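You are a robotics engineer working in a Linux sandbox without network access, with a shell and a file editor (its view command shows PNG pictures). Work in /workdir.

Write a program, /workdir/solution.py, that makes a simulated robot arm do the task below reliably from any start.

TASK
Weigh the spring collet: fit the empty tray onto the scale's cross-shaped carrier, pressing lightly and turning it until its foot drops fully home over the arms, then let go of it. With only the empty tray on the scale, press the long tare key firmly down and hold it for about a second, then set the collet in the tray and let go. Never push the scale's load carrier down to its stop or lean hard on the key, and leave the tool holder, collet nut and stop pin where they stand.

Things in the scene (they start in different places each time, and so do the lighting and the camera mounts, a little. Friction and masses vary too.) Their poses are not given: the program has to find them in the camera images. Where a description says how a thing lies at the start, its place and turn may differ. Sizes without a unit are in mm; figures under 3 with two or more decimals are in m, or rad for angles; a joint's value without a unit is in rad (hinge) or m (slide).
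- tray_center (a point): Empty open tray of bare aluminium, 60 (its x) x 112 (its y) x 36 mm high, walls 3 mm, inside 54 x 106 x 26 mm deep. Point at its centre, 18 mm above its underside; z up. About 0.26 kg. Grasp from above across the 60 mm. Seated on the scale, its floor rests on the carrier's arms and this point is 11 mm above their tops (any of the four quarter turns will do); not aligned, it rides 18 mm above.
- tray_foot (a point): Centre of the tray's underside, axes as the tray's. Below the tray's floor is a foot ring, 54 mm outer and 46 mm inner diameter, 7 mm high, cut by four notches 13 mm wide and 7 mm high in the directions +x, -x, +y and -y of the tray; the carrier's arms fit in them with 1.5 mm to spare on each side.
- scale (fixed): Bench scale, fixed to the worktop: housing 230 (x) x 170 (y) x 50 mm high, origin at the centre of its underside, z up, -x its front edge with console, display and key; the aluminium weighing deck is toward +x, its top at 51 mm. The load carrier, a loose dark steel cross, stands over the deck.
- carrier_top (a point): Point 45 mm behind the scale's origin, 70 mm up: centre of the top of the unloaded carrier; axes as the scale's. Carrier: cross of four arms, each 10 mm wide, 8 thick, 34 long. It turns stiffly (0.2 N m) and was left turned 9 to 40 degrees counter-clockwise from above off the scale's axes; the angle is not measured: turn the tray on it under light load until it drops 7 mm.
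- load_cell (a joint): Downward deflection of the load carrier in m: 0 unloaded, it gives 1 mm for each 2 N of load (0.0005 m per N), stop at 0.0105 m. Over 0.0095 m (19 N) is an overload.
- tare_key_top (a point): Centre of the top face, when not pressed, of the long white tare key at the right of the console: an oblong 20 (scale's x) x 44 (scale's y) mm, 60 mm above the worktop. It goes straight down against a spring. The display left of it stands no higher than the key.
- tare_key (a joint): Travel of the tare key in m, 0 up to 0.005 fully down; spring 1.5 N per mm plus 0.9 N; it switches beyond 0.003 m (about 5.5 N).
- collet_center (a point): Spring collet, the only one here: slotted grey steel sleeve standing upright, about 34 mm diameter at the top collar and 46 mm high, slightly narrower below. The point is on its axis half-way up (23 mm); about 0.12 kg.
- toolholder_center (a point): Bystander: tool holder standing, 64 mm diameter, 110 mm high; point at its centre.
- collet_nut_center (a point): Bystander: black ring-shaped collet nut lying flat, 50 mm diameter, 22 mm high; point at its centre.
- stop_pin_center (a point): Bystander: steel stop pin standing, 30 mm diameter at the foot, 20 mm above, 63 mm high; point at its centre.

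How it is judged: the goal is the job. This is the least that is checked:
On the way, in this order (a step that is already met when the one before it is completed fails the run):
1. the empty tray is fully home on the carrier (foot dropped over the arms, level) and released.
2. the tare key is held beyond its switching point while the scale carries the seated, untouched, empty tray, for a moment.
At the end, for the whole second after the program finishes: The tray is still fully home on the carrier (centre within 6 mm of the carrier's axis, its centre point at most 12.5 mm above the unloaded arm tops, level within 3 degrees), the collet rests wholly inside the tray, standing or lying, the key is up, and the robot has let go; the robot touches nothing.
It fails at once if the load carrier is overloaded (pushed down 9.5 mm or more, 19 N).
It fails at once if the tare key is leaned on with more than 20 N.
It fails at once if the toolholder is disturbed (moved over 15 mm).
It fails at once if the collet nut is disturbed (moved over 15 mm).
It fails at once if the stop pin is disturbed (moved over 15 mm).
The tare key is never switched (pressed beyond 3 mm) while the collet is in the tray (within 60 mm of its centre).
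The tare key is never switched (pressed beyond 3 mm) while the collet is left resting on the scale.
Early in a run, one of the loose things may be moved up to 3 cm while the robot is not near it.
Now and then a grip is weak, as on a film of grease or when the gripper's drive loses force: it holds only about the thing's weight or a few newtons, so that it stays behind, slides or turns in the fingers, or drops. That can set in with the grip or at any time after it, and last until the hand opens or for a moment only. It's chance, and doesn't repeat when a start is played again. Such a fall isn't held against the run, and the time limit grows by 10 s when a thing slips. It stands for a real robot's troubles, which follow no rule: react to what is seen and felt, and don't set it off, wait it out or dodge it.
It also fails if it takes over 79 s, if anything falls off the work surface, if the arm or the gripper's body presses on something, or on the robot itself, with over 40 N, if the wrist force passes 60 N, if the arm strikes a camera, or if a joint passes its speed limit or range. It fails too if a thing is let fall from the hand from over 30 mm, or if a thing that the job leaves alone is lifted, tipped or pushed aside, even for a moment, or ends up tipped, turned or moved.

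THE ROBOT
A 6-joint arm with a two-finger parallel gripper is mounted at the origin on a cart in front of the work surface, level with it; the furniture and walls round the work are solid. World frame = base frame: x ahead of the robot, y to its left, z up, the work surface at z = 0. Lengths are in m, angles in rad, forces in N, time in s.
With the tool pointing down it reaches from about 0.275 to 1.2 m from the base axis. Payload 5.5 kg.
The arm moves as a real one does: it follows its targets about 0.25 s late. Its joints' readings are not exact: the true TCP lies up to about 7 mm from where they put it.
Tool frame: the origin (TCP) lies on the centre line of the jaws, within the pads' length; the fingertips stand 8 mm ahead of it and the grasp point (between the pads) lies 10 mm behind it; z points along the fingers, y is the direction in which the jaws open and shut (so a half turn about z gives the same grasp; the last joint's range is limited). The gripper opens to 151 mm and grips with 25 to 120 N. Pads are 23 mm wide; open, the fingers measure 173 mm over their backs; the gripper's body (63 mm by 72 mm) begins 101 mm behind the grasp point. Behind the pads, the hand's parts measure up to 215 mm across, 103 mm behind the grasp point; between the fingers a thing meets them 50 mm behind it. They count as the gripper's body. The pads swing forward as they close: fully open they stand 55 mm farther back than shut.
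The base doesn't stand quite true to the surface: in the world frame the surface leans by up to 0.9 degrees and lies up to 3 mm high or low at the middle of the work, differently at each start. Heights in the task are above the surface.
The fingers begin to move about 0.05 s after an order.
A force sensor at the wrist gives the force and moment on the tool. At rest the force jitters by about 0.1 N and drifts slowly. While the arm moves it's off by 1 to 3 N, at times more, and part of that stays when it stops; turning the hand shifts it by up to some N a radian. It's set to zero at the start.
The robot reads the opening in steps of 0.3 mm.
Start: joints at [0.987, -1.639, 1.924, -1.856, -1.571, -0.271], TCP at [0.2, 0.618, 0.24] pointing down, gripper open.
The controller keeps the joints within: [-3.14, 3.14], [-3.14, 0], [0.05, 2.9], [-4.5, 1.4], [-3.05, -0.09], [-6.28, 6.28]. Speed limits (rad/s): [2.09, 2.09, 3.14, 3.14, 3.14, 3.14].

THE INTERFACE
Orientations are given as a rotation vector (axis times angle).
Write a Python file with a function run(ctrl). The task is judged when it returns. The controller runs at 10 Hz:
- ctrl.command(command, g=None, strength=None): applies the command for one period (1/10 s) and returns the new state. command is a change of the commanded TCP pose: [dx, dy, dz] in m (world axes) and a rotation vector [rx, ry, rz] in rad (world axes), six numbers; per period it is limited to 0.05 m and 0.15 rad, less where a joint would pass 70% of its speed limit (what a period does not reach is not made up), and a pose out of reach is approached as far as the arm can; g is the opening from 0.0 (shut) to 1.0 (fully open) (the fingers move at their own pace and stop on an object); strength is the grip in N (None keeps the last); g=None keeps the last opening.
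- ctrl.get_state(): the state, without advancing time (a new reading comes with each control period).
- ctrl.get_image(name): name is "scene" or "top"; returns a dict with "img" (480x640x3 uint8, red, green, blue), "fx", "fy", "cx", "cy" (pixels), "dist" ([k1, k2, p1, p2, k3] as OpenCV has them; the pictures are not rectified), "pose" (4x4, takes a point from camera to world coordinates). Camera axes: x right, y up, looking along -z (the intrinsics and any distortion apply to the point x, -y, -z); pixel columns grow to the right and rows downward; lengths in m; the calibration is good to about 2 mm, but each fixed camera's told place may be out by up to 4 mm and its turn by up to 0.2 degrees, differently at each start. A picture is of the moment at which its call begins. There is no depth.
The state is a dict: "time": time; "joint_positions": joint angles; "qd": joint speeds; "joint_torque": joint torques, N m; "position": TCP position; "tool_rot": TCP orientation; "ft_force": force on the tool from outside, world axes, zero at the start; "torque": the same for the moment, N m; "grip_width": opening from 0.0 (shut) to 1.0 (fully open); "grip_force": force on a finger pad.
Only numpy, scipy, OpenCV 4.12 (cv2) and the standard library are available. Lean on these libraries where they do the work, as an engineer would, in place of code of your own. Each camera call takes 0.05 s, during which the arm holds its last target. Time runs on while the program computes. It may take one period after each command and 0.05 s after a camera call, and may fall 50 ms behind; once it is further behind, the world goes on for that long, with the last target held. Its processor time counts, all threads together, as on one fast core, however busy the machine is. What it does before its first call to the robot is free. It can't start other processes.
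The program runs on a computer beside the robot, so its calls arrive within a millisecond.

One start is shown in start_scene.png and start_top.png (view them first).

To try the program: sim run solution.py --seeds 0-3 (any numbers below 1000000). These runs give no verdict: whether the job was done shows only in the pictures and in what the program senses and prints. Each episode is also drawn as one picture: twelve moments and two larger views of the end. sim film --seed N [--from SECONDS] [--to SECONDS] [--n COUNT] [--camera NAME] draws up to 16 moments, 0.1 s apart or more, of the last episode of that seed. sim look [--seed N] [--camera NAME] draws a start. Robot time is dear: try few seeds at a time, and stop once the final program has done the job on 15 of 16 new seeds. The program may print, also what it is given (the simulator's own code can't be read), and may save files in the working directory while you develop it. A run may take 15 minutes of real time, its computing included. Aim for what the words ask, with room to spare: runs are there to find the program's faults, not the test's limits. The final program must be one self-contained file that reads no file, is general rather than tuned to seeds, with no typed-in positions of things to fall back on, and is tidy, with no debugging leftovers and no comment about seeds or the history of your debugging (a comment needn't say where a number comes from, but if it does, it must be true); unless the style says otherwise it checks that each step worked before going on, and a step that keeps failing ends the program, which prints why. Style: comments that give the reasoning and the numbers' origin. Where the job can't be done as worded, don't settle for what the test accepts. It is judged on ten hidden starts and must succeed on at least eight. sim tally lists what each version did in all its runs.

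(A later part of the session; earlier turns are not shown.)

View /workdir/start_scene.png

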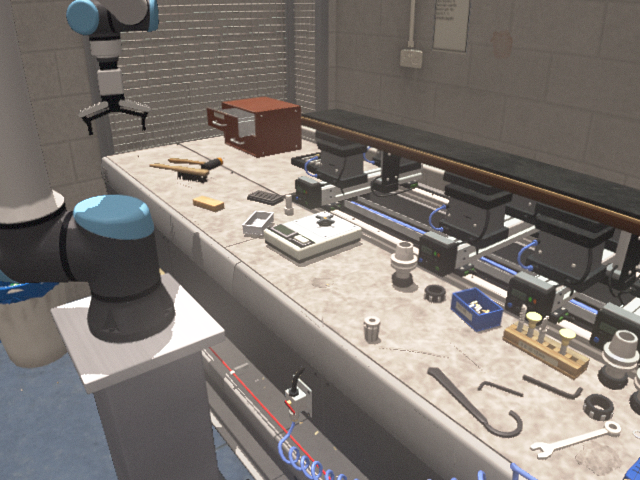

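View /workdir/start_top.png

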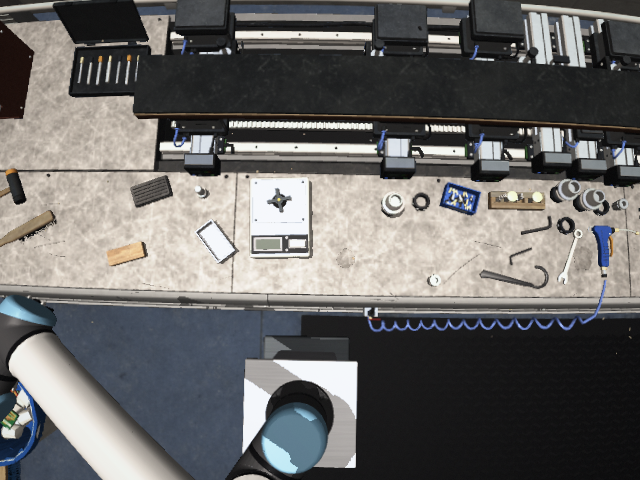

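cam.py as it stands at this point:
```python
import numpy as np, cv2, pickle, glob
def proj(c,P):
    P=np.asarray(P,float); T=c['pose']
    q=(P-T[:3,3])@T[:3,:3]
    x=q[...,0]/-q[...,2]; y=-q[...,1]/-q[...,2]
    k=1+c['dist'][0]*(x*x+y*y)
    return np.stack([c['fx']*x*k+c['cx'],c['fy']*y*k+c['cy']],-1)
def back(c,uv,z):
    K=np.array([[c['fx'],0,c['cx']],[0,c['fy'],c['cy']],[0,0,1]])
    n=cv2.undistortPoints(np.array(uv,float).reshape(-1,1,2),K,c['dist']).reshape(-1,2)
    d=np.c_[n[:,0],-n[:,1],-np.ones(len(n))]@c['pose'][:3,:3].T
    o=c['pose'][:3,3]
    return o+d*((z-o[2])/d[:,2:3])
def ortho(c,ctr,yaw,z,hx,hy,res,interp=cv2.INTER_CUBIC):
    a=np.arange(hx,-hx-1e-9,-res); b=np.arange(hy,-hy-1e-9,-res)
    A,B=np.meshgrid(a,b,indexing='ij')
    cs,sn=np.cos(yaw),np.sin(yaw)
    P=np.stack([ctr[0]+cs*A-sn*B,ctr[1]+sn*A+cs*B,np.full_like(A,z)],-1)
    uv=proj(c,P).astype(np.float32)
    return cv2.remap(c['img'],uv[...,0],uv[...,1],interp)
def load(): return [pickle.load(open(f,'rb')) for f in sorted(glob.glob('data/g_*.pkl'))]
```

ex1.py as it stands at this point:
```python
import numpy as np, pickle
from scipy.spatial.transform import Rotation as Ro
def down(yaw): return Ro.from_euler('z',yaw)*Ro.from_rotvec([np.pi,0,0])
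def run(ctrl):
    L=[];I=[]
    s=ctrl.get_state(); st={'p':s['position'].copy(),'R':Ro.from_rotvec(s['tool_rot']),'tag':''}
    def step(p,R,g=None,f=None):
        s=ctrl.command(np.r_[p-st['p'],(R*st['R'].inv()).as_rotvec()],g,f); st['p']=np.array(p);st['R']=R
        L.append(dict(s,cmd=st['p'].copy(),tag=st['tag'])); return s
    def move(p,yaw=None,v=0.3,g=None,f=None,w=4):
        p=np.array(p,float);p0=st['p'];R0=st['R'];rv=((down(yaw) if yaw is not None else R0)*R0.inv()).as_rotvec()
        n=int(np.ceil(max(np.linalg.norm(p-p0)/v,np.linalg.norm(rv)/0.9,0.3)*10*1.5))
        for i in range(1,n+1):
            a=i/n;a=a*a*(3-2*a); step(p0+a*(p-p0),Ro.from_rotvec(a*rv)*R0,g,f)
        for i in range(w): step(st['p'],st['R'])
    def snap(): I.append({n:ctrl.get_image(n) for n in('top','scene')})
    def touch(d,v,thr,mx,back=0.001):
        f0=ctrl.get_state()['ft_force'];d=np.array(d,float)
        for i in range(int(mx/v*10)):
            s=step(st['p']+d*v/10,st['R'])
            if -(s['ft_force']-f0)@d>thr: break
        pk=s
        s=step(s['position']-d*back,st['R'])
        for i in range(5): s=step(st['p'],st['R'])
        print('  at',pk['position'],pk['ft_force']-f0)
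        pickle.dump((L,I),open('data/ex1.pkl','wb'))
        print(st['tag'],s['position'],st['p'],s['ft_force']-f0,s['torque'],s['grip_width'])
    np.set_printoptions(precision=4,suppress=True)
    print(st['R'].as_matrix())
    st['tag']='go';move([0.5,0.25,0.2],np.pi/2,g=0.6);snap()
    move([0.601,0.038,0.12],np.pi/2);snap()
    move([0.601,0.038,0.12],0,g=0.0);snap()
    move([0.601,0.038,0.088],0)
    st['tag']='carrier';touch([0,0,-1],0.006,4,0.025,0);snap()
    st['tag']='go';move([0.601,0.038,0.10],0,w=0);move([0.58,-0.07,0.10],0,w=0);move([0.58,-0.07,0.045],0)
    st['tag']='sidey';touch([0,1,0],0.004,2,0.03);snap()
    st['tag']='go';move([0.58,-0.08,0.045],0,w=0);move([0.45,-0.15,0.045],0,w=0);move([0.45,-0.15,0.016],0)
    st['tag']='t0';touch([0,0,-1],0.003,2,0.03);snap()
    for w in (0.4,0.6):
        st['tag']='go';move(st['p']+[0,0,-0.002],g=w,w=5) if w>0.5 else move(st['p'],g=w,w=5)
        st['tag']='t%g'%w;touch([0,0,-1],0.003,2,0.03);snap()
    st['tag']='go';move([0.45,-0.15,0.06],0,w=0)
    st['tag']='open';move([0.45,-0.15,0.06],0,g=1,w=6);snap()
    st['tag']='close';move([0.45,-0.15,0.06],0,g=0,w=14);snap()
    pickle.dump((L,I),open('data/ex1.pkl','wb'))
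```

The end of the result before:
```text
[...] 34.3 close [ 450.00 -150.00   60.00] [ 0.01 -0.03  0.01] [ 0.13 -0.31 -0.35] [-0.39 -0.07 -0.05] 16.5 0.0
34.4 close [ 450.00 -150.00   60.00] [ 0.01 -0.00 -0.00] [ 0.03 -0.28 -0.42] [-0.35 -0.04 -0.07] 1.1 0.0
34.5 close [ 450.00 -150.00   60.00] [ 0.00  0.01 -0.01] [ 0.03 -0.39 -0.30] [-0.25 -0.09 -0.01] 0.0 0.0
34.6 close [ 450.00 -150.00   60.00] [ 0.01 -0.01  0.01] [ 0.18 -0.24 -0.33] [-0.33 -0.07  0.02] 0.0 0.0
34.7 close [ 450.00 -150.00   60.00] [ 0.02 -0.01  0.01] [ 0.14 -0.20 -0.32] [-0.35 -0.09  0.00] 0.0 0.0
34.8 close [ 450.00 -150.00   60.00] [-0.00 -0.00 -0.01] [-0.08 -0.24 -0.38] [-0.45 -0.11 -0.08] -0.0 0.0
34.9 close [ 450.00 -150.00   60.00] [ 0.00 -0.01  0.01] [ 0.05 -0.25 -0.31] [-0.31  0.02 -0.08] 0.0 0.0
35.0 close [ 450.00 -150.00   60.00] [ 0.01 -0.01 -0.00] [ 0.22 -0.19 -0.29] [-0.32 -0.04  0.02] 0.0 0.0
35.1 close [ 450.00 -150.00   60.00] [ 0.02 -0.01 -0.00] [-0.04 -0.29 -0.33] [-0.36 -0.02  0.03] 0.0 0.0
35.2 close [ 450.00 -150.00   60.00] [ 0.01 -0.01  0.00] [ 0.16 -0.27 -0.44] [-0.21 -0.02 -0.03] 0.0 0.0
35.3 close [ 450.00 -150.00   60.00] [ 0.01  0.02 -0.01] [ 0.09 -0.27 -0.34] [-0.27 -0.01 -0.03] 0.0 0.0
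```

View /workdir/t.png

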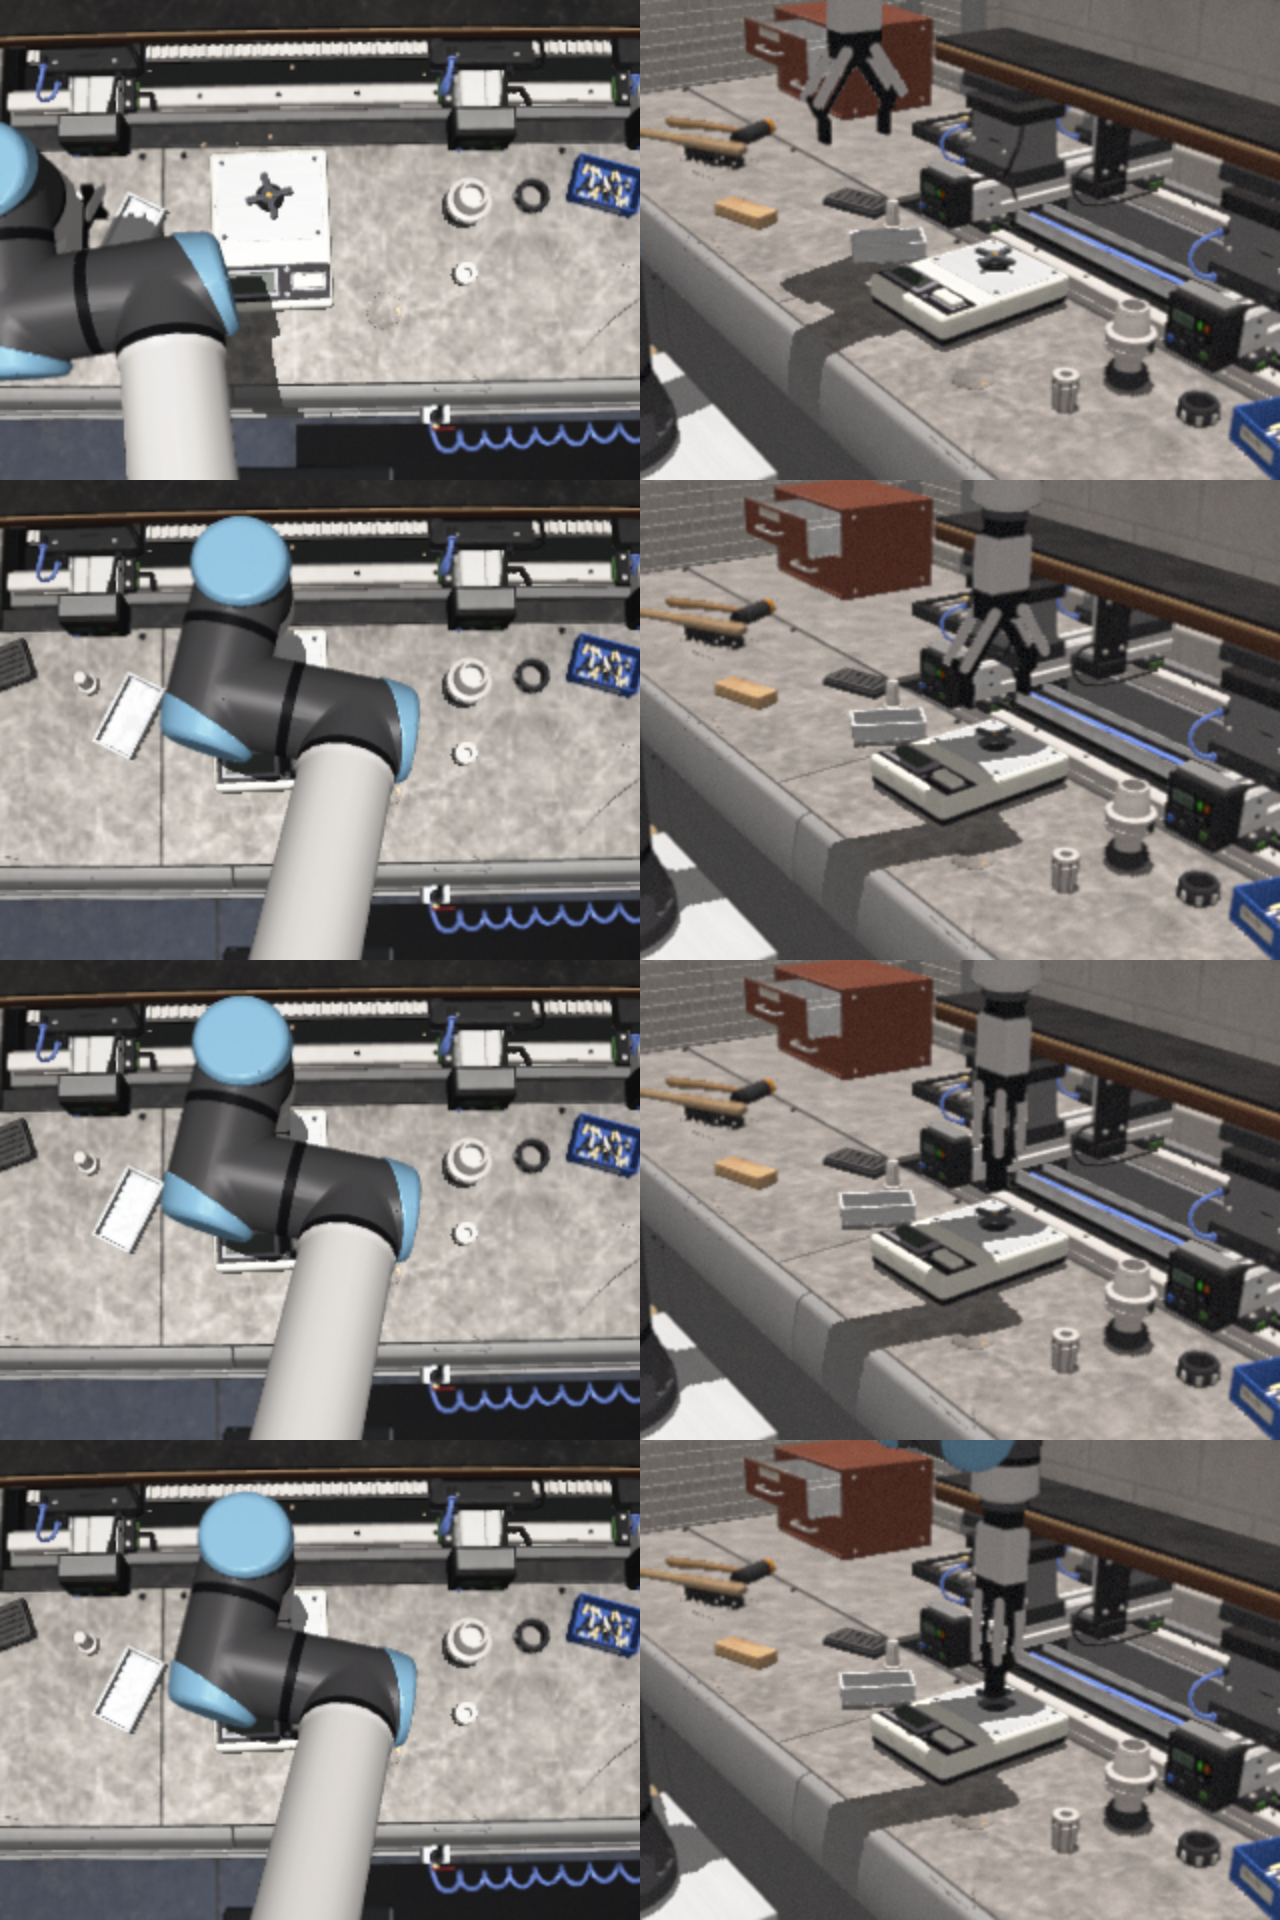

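```bash
cd /workdir; cat > v3.py <<'E'
from cam import *
D=load()
T=[ortho(d['top'][0],(0.53,0),0,0.02,0.2,0.6,0.002)[...,::-1].copy() for d in D]
for i,t in enumerate(T): cv2.putText(t,str(i),(5,20),0,0.6,(0,255,255),2)
T+= [T[0]*0]*(-len(T)%3)
cv2.imwrite('t.png',np.vstack([np.hstack(T[i:i+3]) for i in range(0,len(T),3)]))
L,I=pickle.load(open('data/ex1.pkl','rb'))
o=[]
def plane(c,p,ax):
    a=np.arange(-0.13,0.13,0.0005);b=np.arange(0.2,-0.03,-0.0005)
    B,A=np.meshgrid(b,a,indexing='ij');P=np.array(p)+A[...,None]*np.array(ax)+B[...,None]*np.array([0,0,1])
    uv=proj(c,P).astype(np.float32);im=cv2.remap(c['img'],uv[...,0],uv[...,1],cv2.INTER_CUBIC)[...,::-1]
    im=(255*(im/255.)**0.6).astype(np.uint8).copy()
    for k in range(20,520,40): im[::4,k]=(0,255,0)
    for k in range(0,460,40): im[k,::4]=(0,255,0)
    im[400,:]=(0,0,255);im[:,260]=(0,0,255)
    return im
o=[plane(I[0]['scene'],(0.5,0.25,0.2),(1,0,0)),plane(I[6]['scene'],(0.45,-0.15,0.003),(0,-1,0)),plane(I[7]['scene'],(0.45,-0.15,-0.005),(0,-1,0)),plane(I[8]['scene'],(0.45,-0.15,0.06),(0,-1,0)),plane(I[9]['scene'],(0.45,-0.15,0.06),(0,-1,0)),plane(I[1]['scene'],(0.601,0.038,0.12),(1,0,0))]
cv2.imwrite('s.png',np.vstack([np.hstack(o[:3]),np.hstack(o[3:])]))
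E
python3 v3.py
```

View /workdir/t.png

View /workdir/s.png

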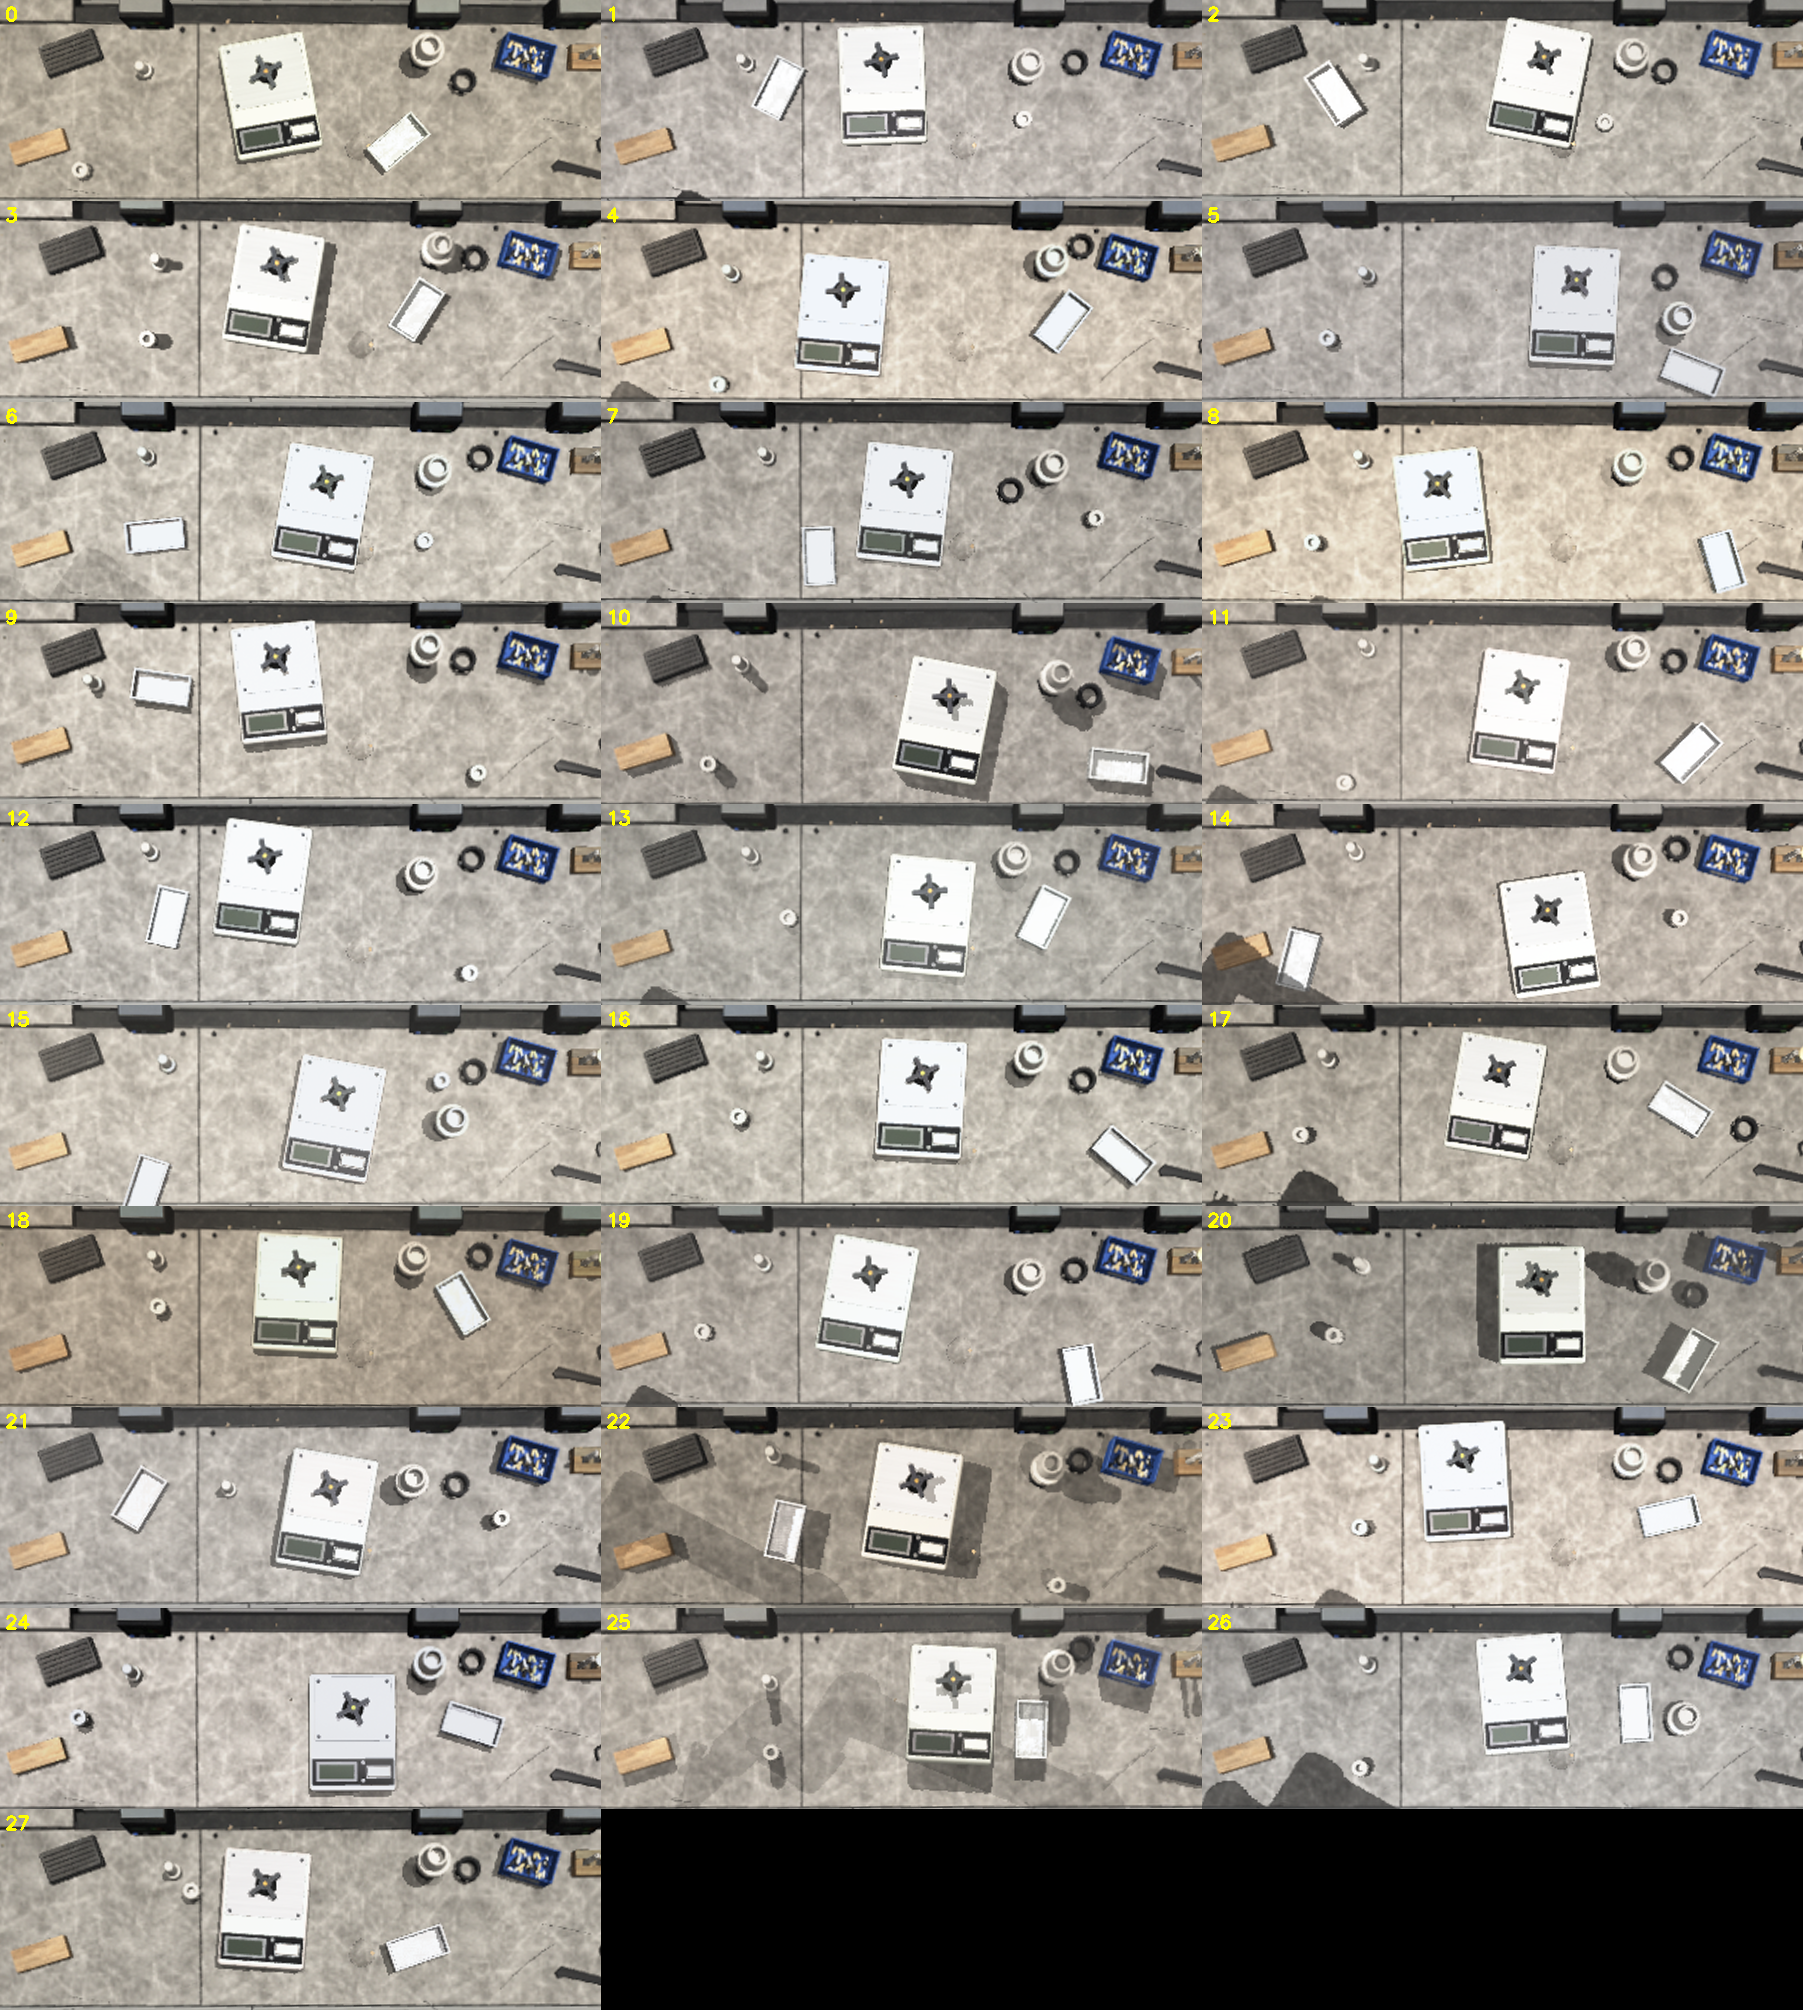

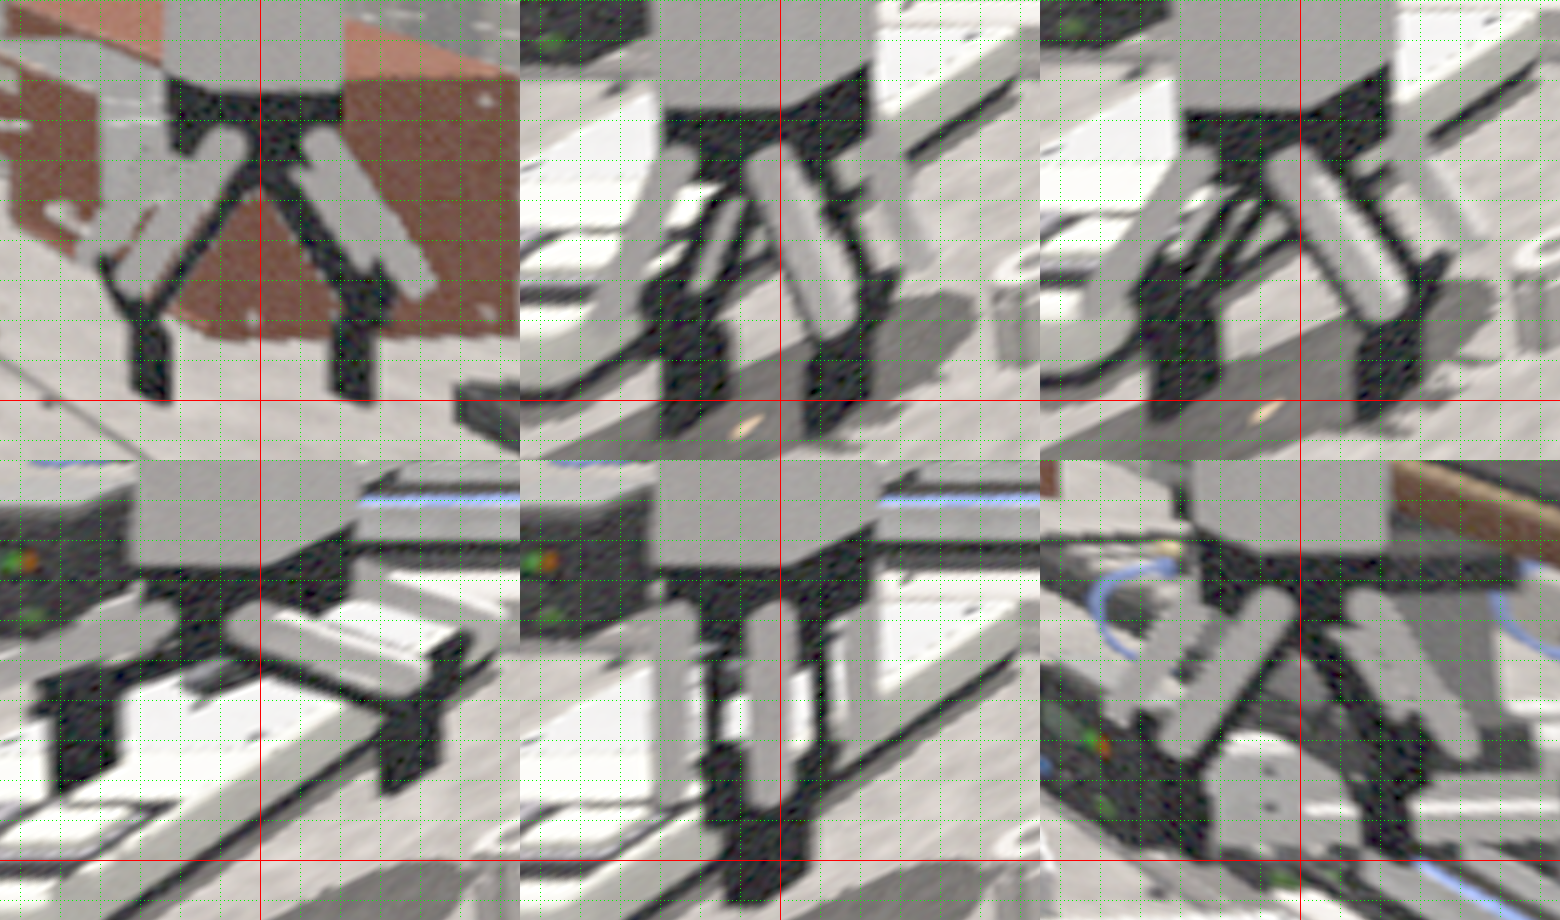

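```bash
cd /workdir; cat > v4.py <<'E'
from cam import *
import time
D=load()
RES=0.002;X0,Y0=0.53,0;HX,HY=0.23,0.56
def grad(c,z):
    im=ortho(c,(X0,Y0),0,z,HX,HY,RES).min(2).astype(np.float32)
    l=cv2.GaussianBlur(np.log(im+10),(0,0),0.7)
    g=np.dstack([cv2.Sobel(l,-1,1,0),cv2.Sobel(l,-1,0,1)])/8
    return g/(np.linalg.norm(g,axis=2,keepdims=True)+0.04)
def circ(r,sg):
    a=np.linspace(0,2*np.pi,max(16,int(r*2*np.pi/RES)),endpoint=False);n=np.c_[np.cos(a),np.sin(a)]
    return n*r,-sg*n
def match(g,p,n):
    h=int(np.abs(p).max()/RES)+2;T=np.zeros((2*h+1,2*h+1,2),np.float32)
    np.add.at(T,(np.rint(h-p[:,0]/RES).astype(int),np.rint(h-p[:,1]/RES).astype(int)),-n[:,::-1]/len(p))
    return cv2.filter2D(g[...,0],-1,T[...,0])+cv2.filter2D(g[...,1],-1,T[...,1])
def best(S):
    r,c=np.unravel_index(S.argmax(),S.shape);S2=S.copy();cv2.circle(S2,(c,r),10,0,-1)
    return np.array([X0+HX-r*RES,Y0+HY-c*RES]),S.max(),S2.max()
def cat(*a): return np.vstack([x[0] for x in a]),np.vstack([x[1] for x in a])
def side(c,p,w=0.04,h=0.13):
    d=p-c['pose'][:2,3];d/=np.linalg.norm(d);ax=np.array([d[1],-d[0],0])
    B,A=np.meshgrid(np.arange(h,-0.02,-0.0005),np.arange(-w,w,0.0005),indexing='ij');P=np.r_[p,0]+A[...,None]*ax+B[...,None]*np.array([0,0,1])
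    uv=proj(c,P).astype(np.float32);return cv2.remap(c['img'],uv[...,0],uv[...,1],cv2.INTER_CUBIC)
if __name__=='__main__':
  O=[];H=[]
  for i,d in enumerate(D):
    c=d['top'][0]
    p,s,s2=best(match(grad(c,0.046),*cat(circ(0.017,1),circ(0.008,-1))))
    q,t,t2=best(match(grad(c,0.068),*cat(circ(0.031,1))))
    print(i,p.round(3),'%.2f %.2f'%(s,s2),q.round(3),'%.2f %.2f'%(t,t2))
    O.append(np.vstack([ortho(c,p,0,0.046,0.03975,0.03975,0.0005),side(d['scene'][0],p,h=0.06)]))
    H.append(np.vstack([ortho(c,q,0,0.068,0.04975,0.04975,0.0005),side(d['scene'][0],q,0.05)]))
  cv2.imwrite('t.png',np.vstack([np.hstack(O[i:i+10]+[O[0]*0]*(10-len(O[i:i+10]))) for i in (0,10,20)])[...,::-1])
  cv2.imwrite('s.png',np.vstack([np.hstack(H[i:i+7]) for i in (0,7,14,21)])[...,::-1])
E
python3 v4.py
```

View /workdir/t.png

View /workdir/s.png

```text
0 [0.39  0.432] 0.66 0.56 [ 0.622 -0.246] 0.75 0.52
1 [ 0.49  -0.242] 0.59 0.54 [ 0.592 -0.246] 0.71 0.45
2 [ 0.486 -0.202] 0.57 0.52 [ 0.612 -0.252] 0.67 0.45
3 [0.452 0.302] 0.72 0.51 [ 0.624 -0.268] 0.67 0.46
4 [0.364 0.362] 0.63 0.56 [ 0.602 -0.294] 0.73 0.51
5 [0.454 0.344] 0.67 0.55 [ 0.49  -0.344] 0.74 0.44
6 [ 0.452 -0.244] 0.60 0.57 [ 0.584 -0.26 ] 0.68 0.46
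7 [ 0.496 -0.384] 0.69 0.56 [ 0.592 -0.292] 0.74 0.44
8 [0.448 0.374] 0.66 0.59 [ 0.594 -0.248] 0.67 0.46
9 [ 0.39 -0.35] 0.70 0.54 [ 0.63  -0.246] 0.67 0.46
10 [0.408 0.38 ] 0.76 0.55 [ 0.574 -0.302] 0.57 0.53
11 [0.37 0.31] 0.64 0.55 [ 0.624 -0.254] 0.73 0.43
12 [ 0.392 -0.334] 0.66 0.56 [ 0.582 -0.234] 0.69 0.46
13 [0.5   0.222] 0.63 0.51 [ 0.612 -0.22 ] 0.73 0.40
14 [ 0.498 -0.348] 0.69 0.58 [ 0.608 -0.266] 0.66 0.50
15 [ 0.576 -0.278] 0.63 0.51 [ 0.494 -0.296] 0.72 0.48
16 [0.504 0.32 ] 0.67 0.58 [ 0.616 -0.252] 0.69 0.47
17 [0.468 0.396] 0.69 0.54 [ 0.604 -0.236] 0.69 0.43
18 [0.526 0.28 ] 0.66 0.53 [ 0.616 -0.22 ] 0.74 0.51
19 [0.476 0.392] 0.63 0.55 [ 0.582 -0.248] 0.74 0.44
20 [0.47  0.332] 0.71 0.50 [ 0.582 -0.292] 0.52 0.45
21 [ 0.506 -0.396] 0.73 0.56 [ 0.576 -0.216] 0.72 0.44
22 [ 0.374 -0.306] 0.76 0.56 [ 0.6   -0.284] 0.70 0.46
23 [0.488 0.28 ] 0.65 0.58 [ 0.616 -0.248] 0.69 0.48
24 [0.508 0.438] 0.62 0.53 [ 0.61  -0.252] 0.70 0.53
25 [0.44  0.256] 0.77 0.57 [ 0.604 -0.302] 0.71 0.54
26 [0.408 0.28 ] 0.66 0.60 [ 0.504 -0.352] 0.72 0.52
27 [0.562 0.214] 0.69 0.58 [ 0.618 -0.26 ] 0.73 0.45
```

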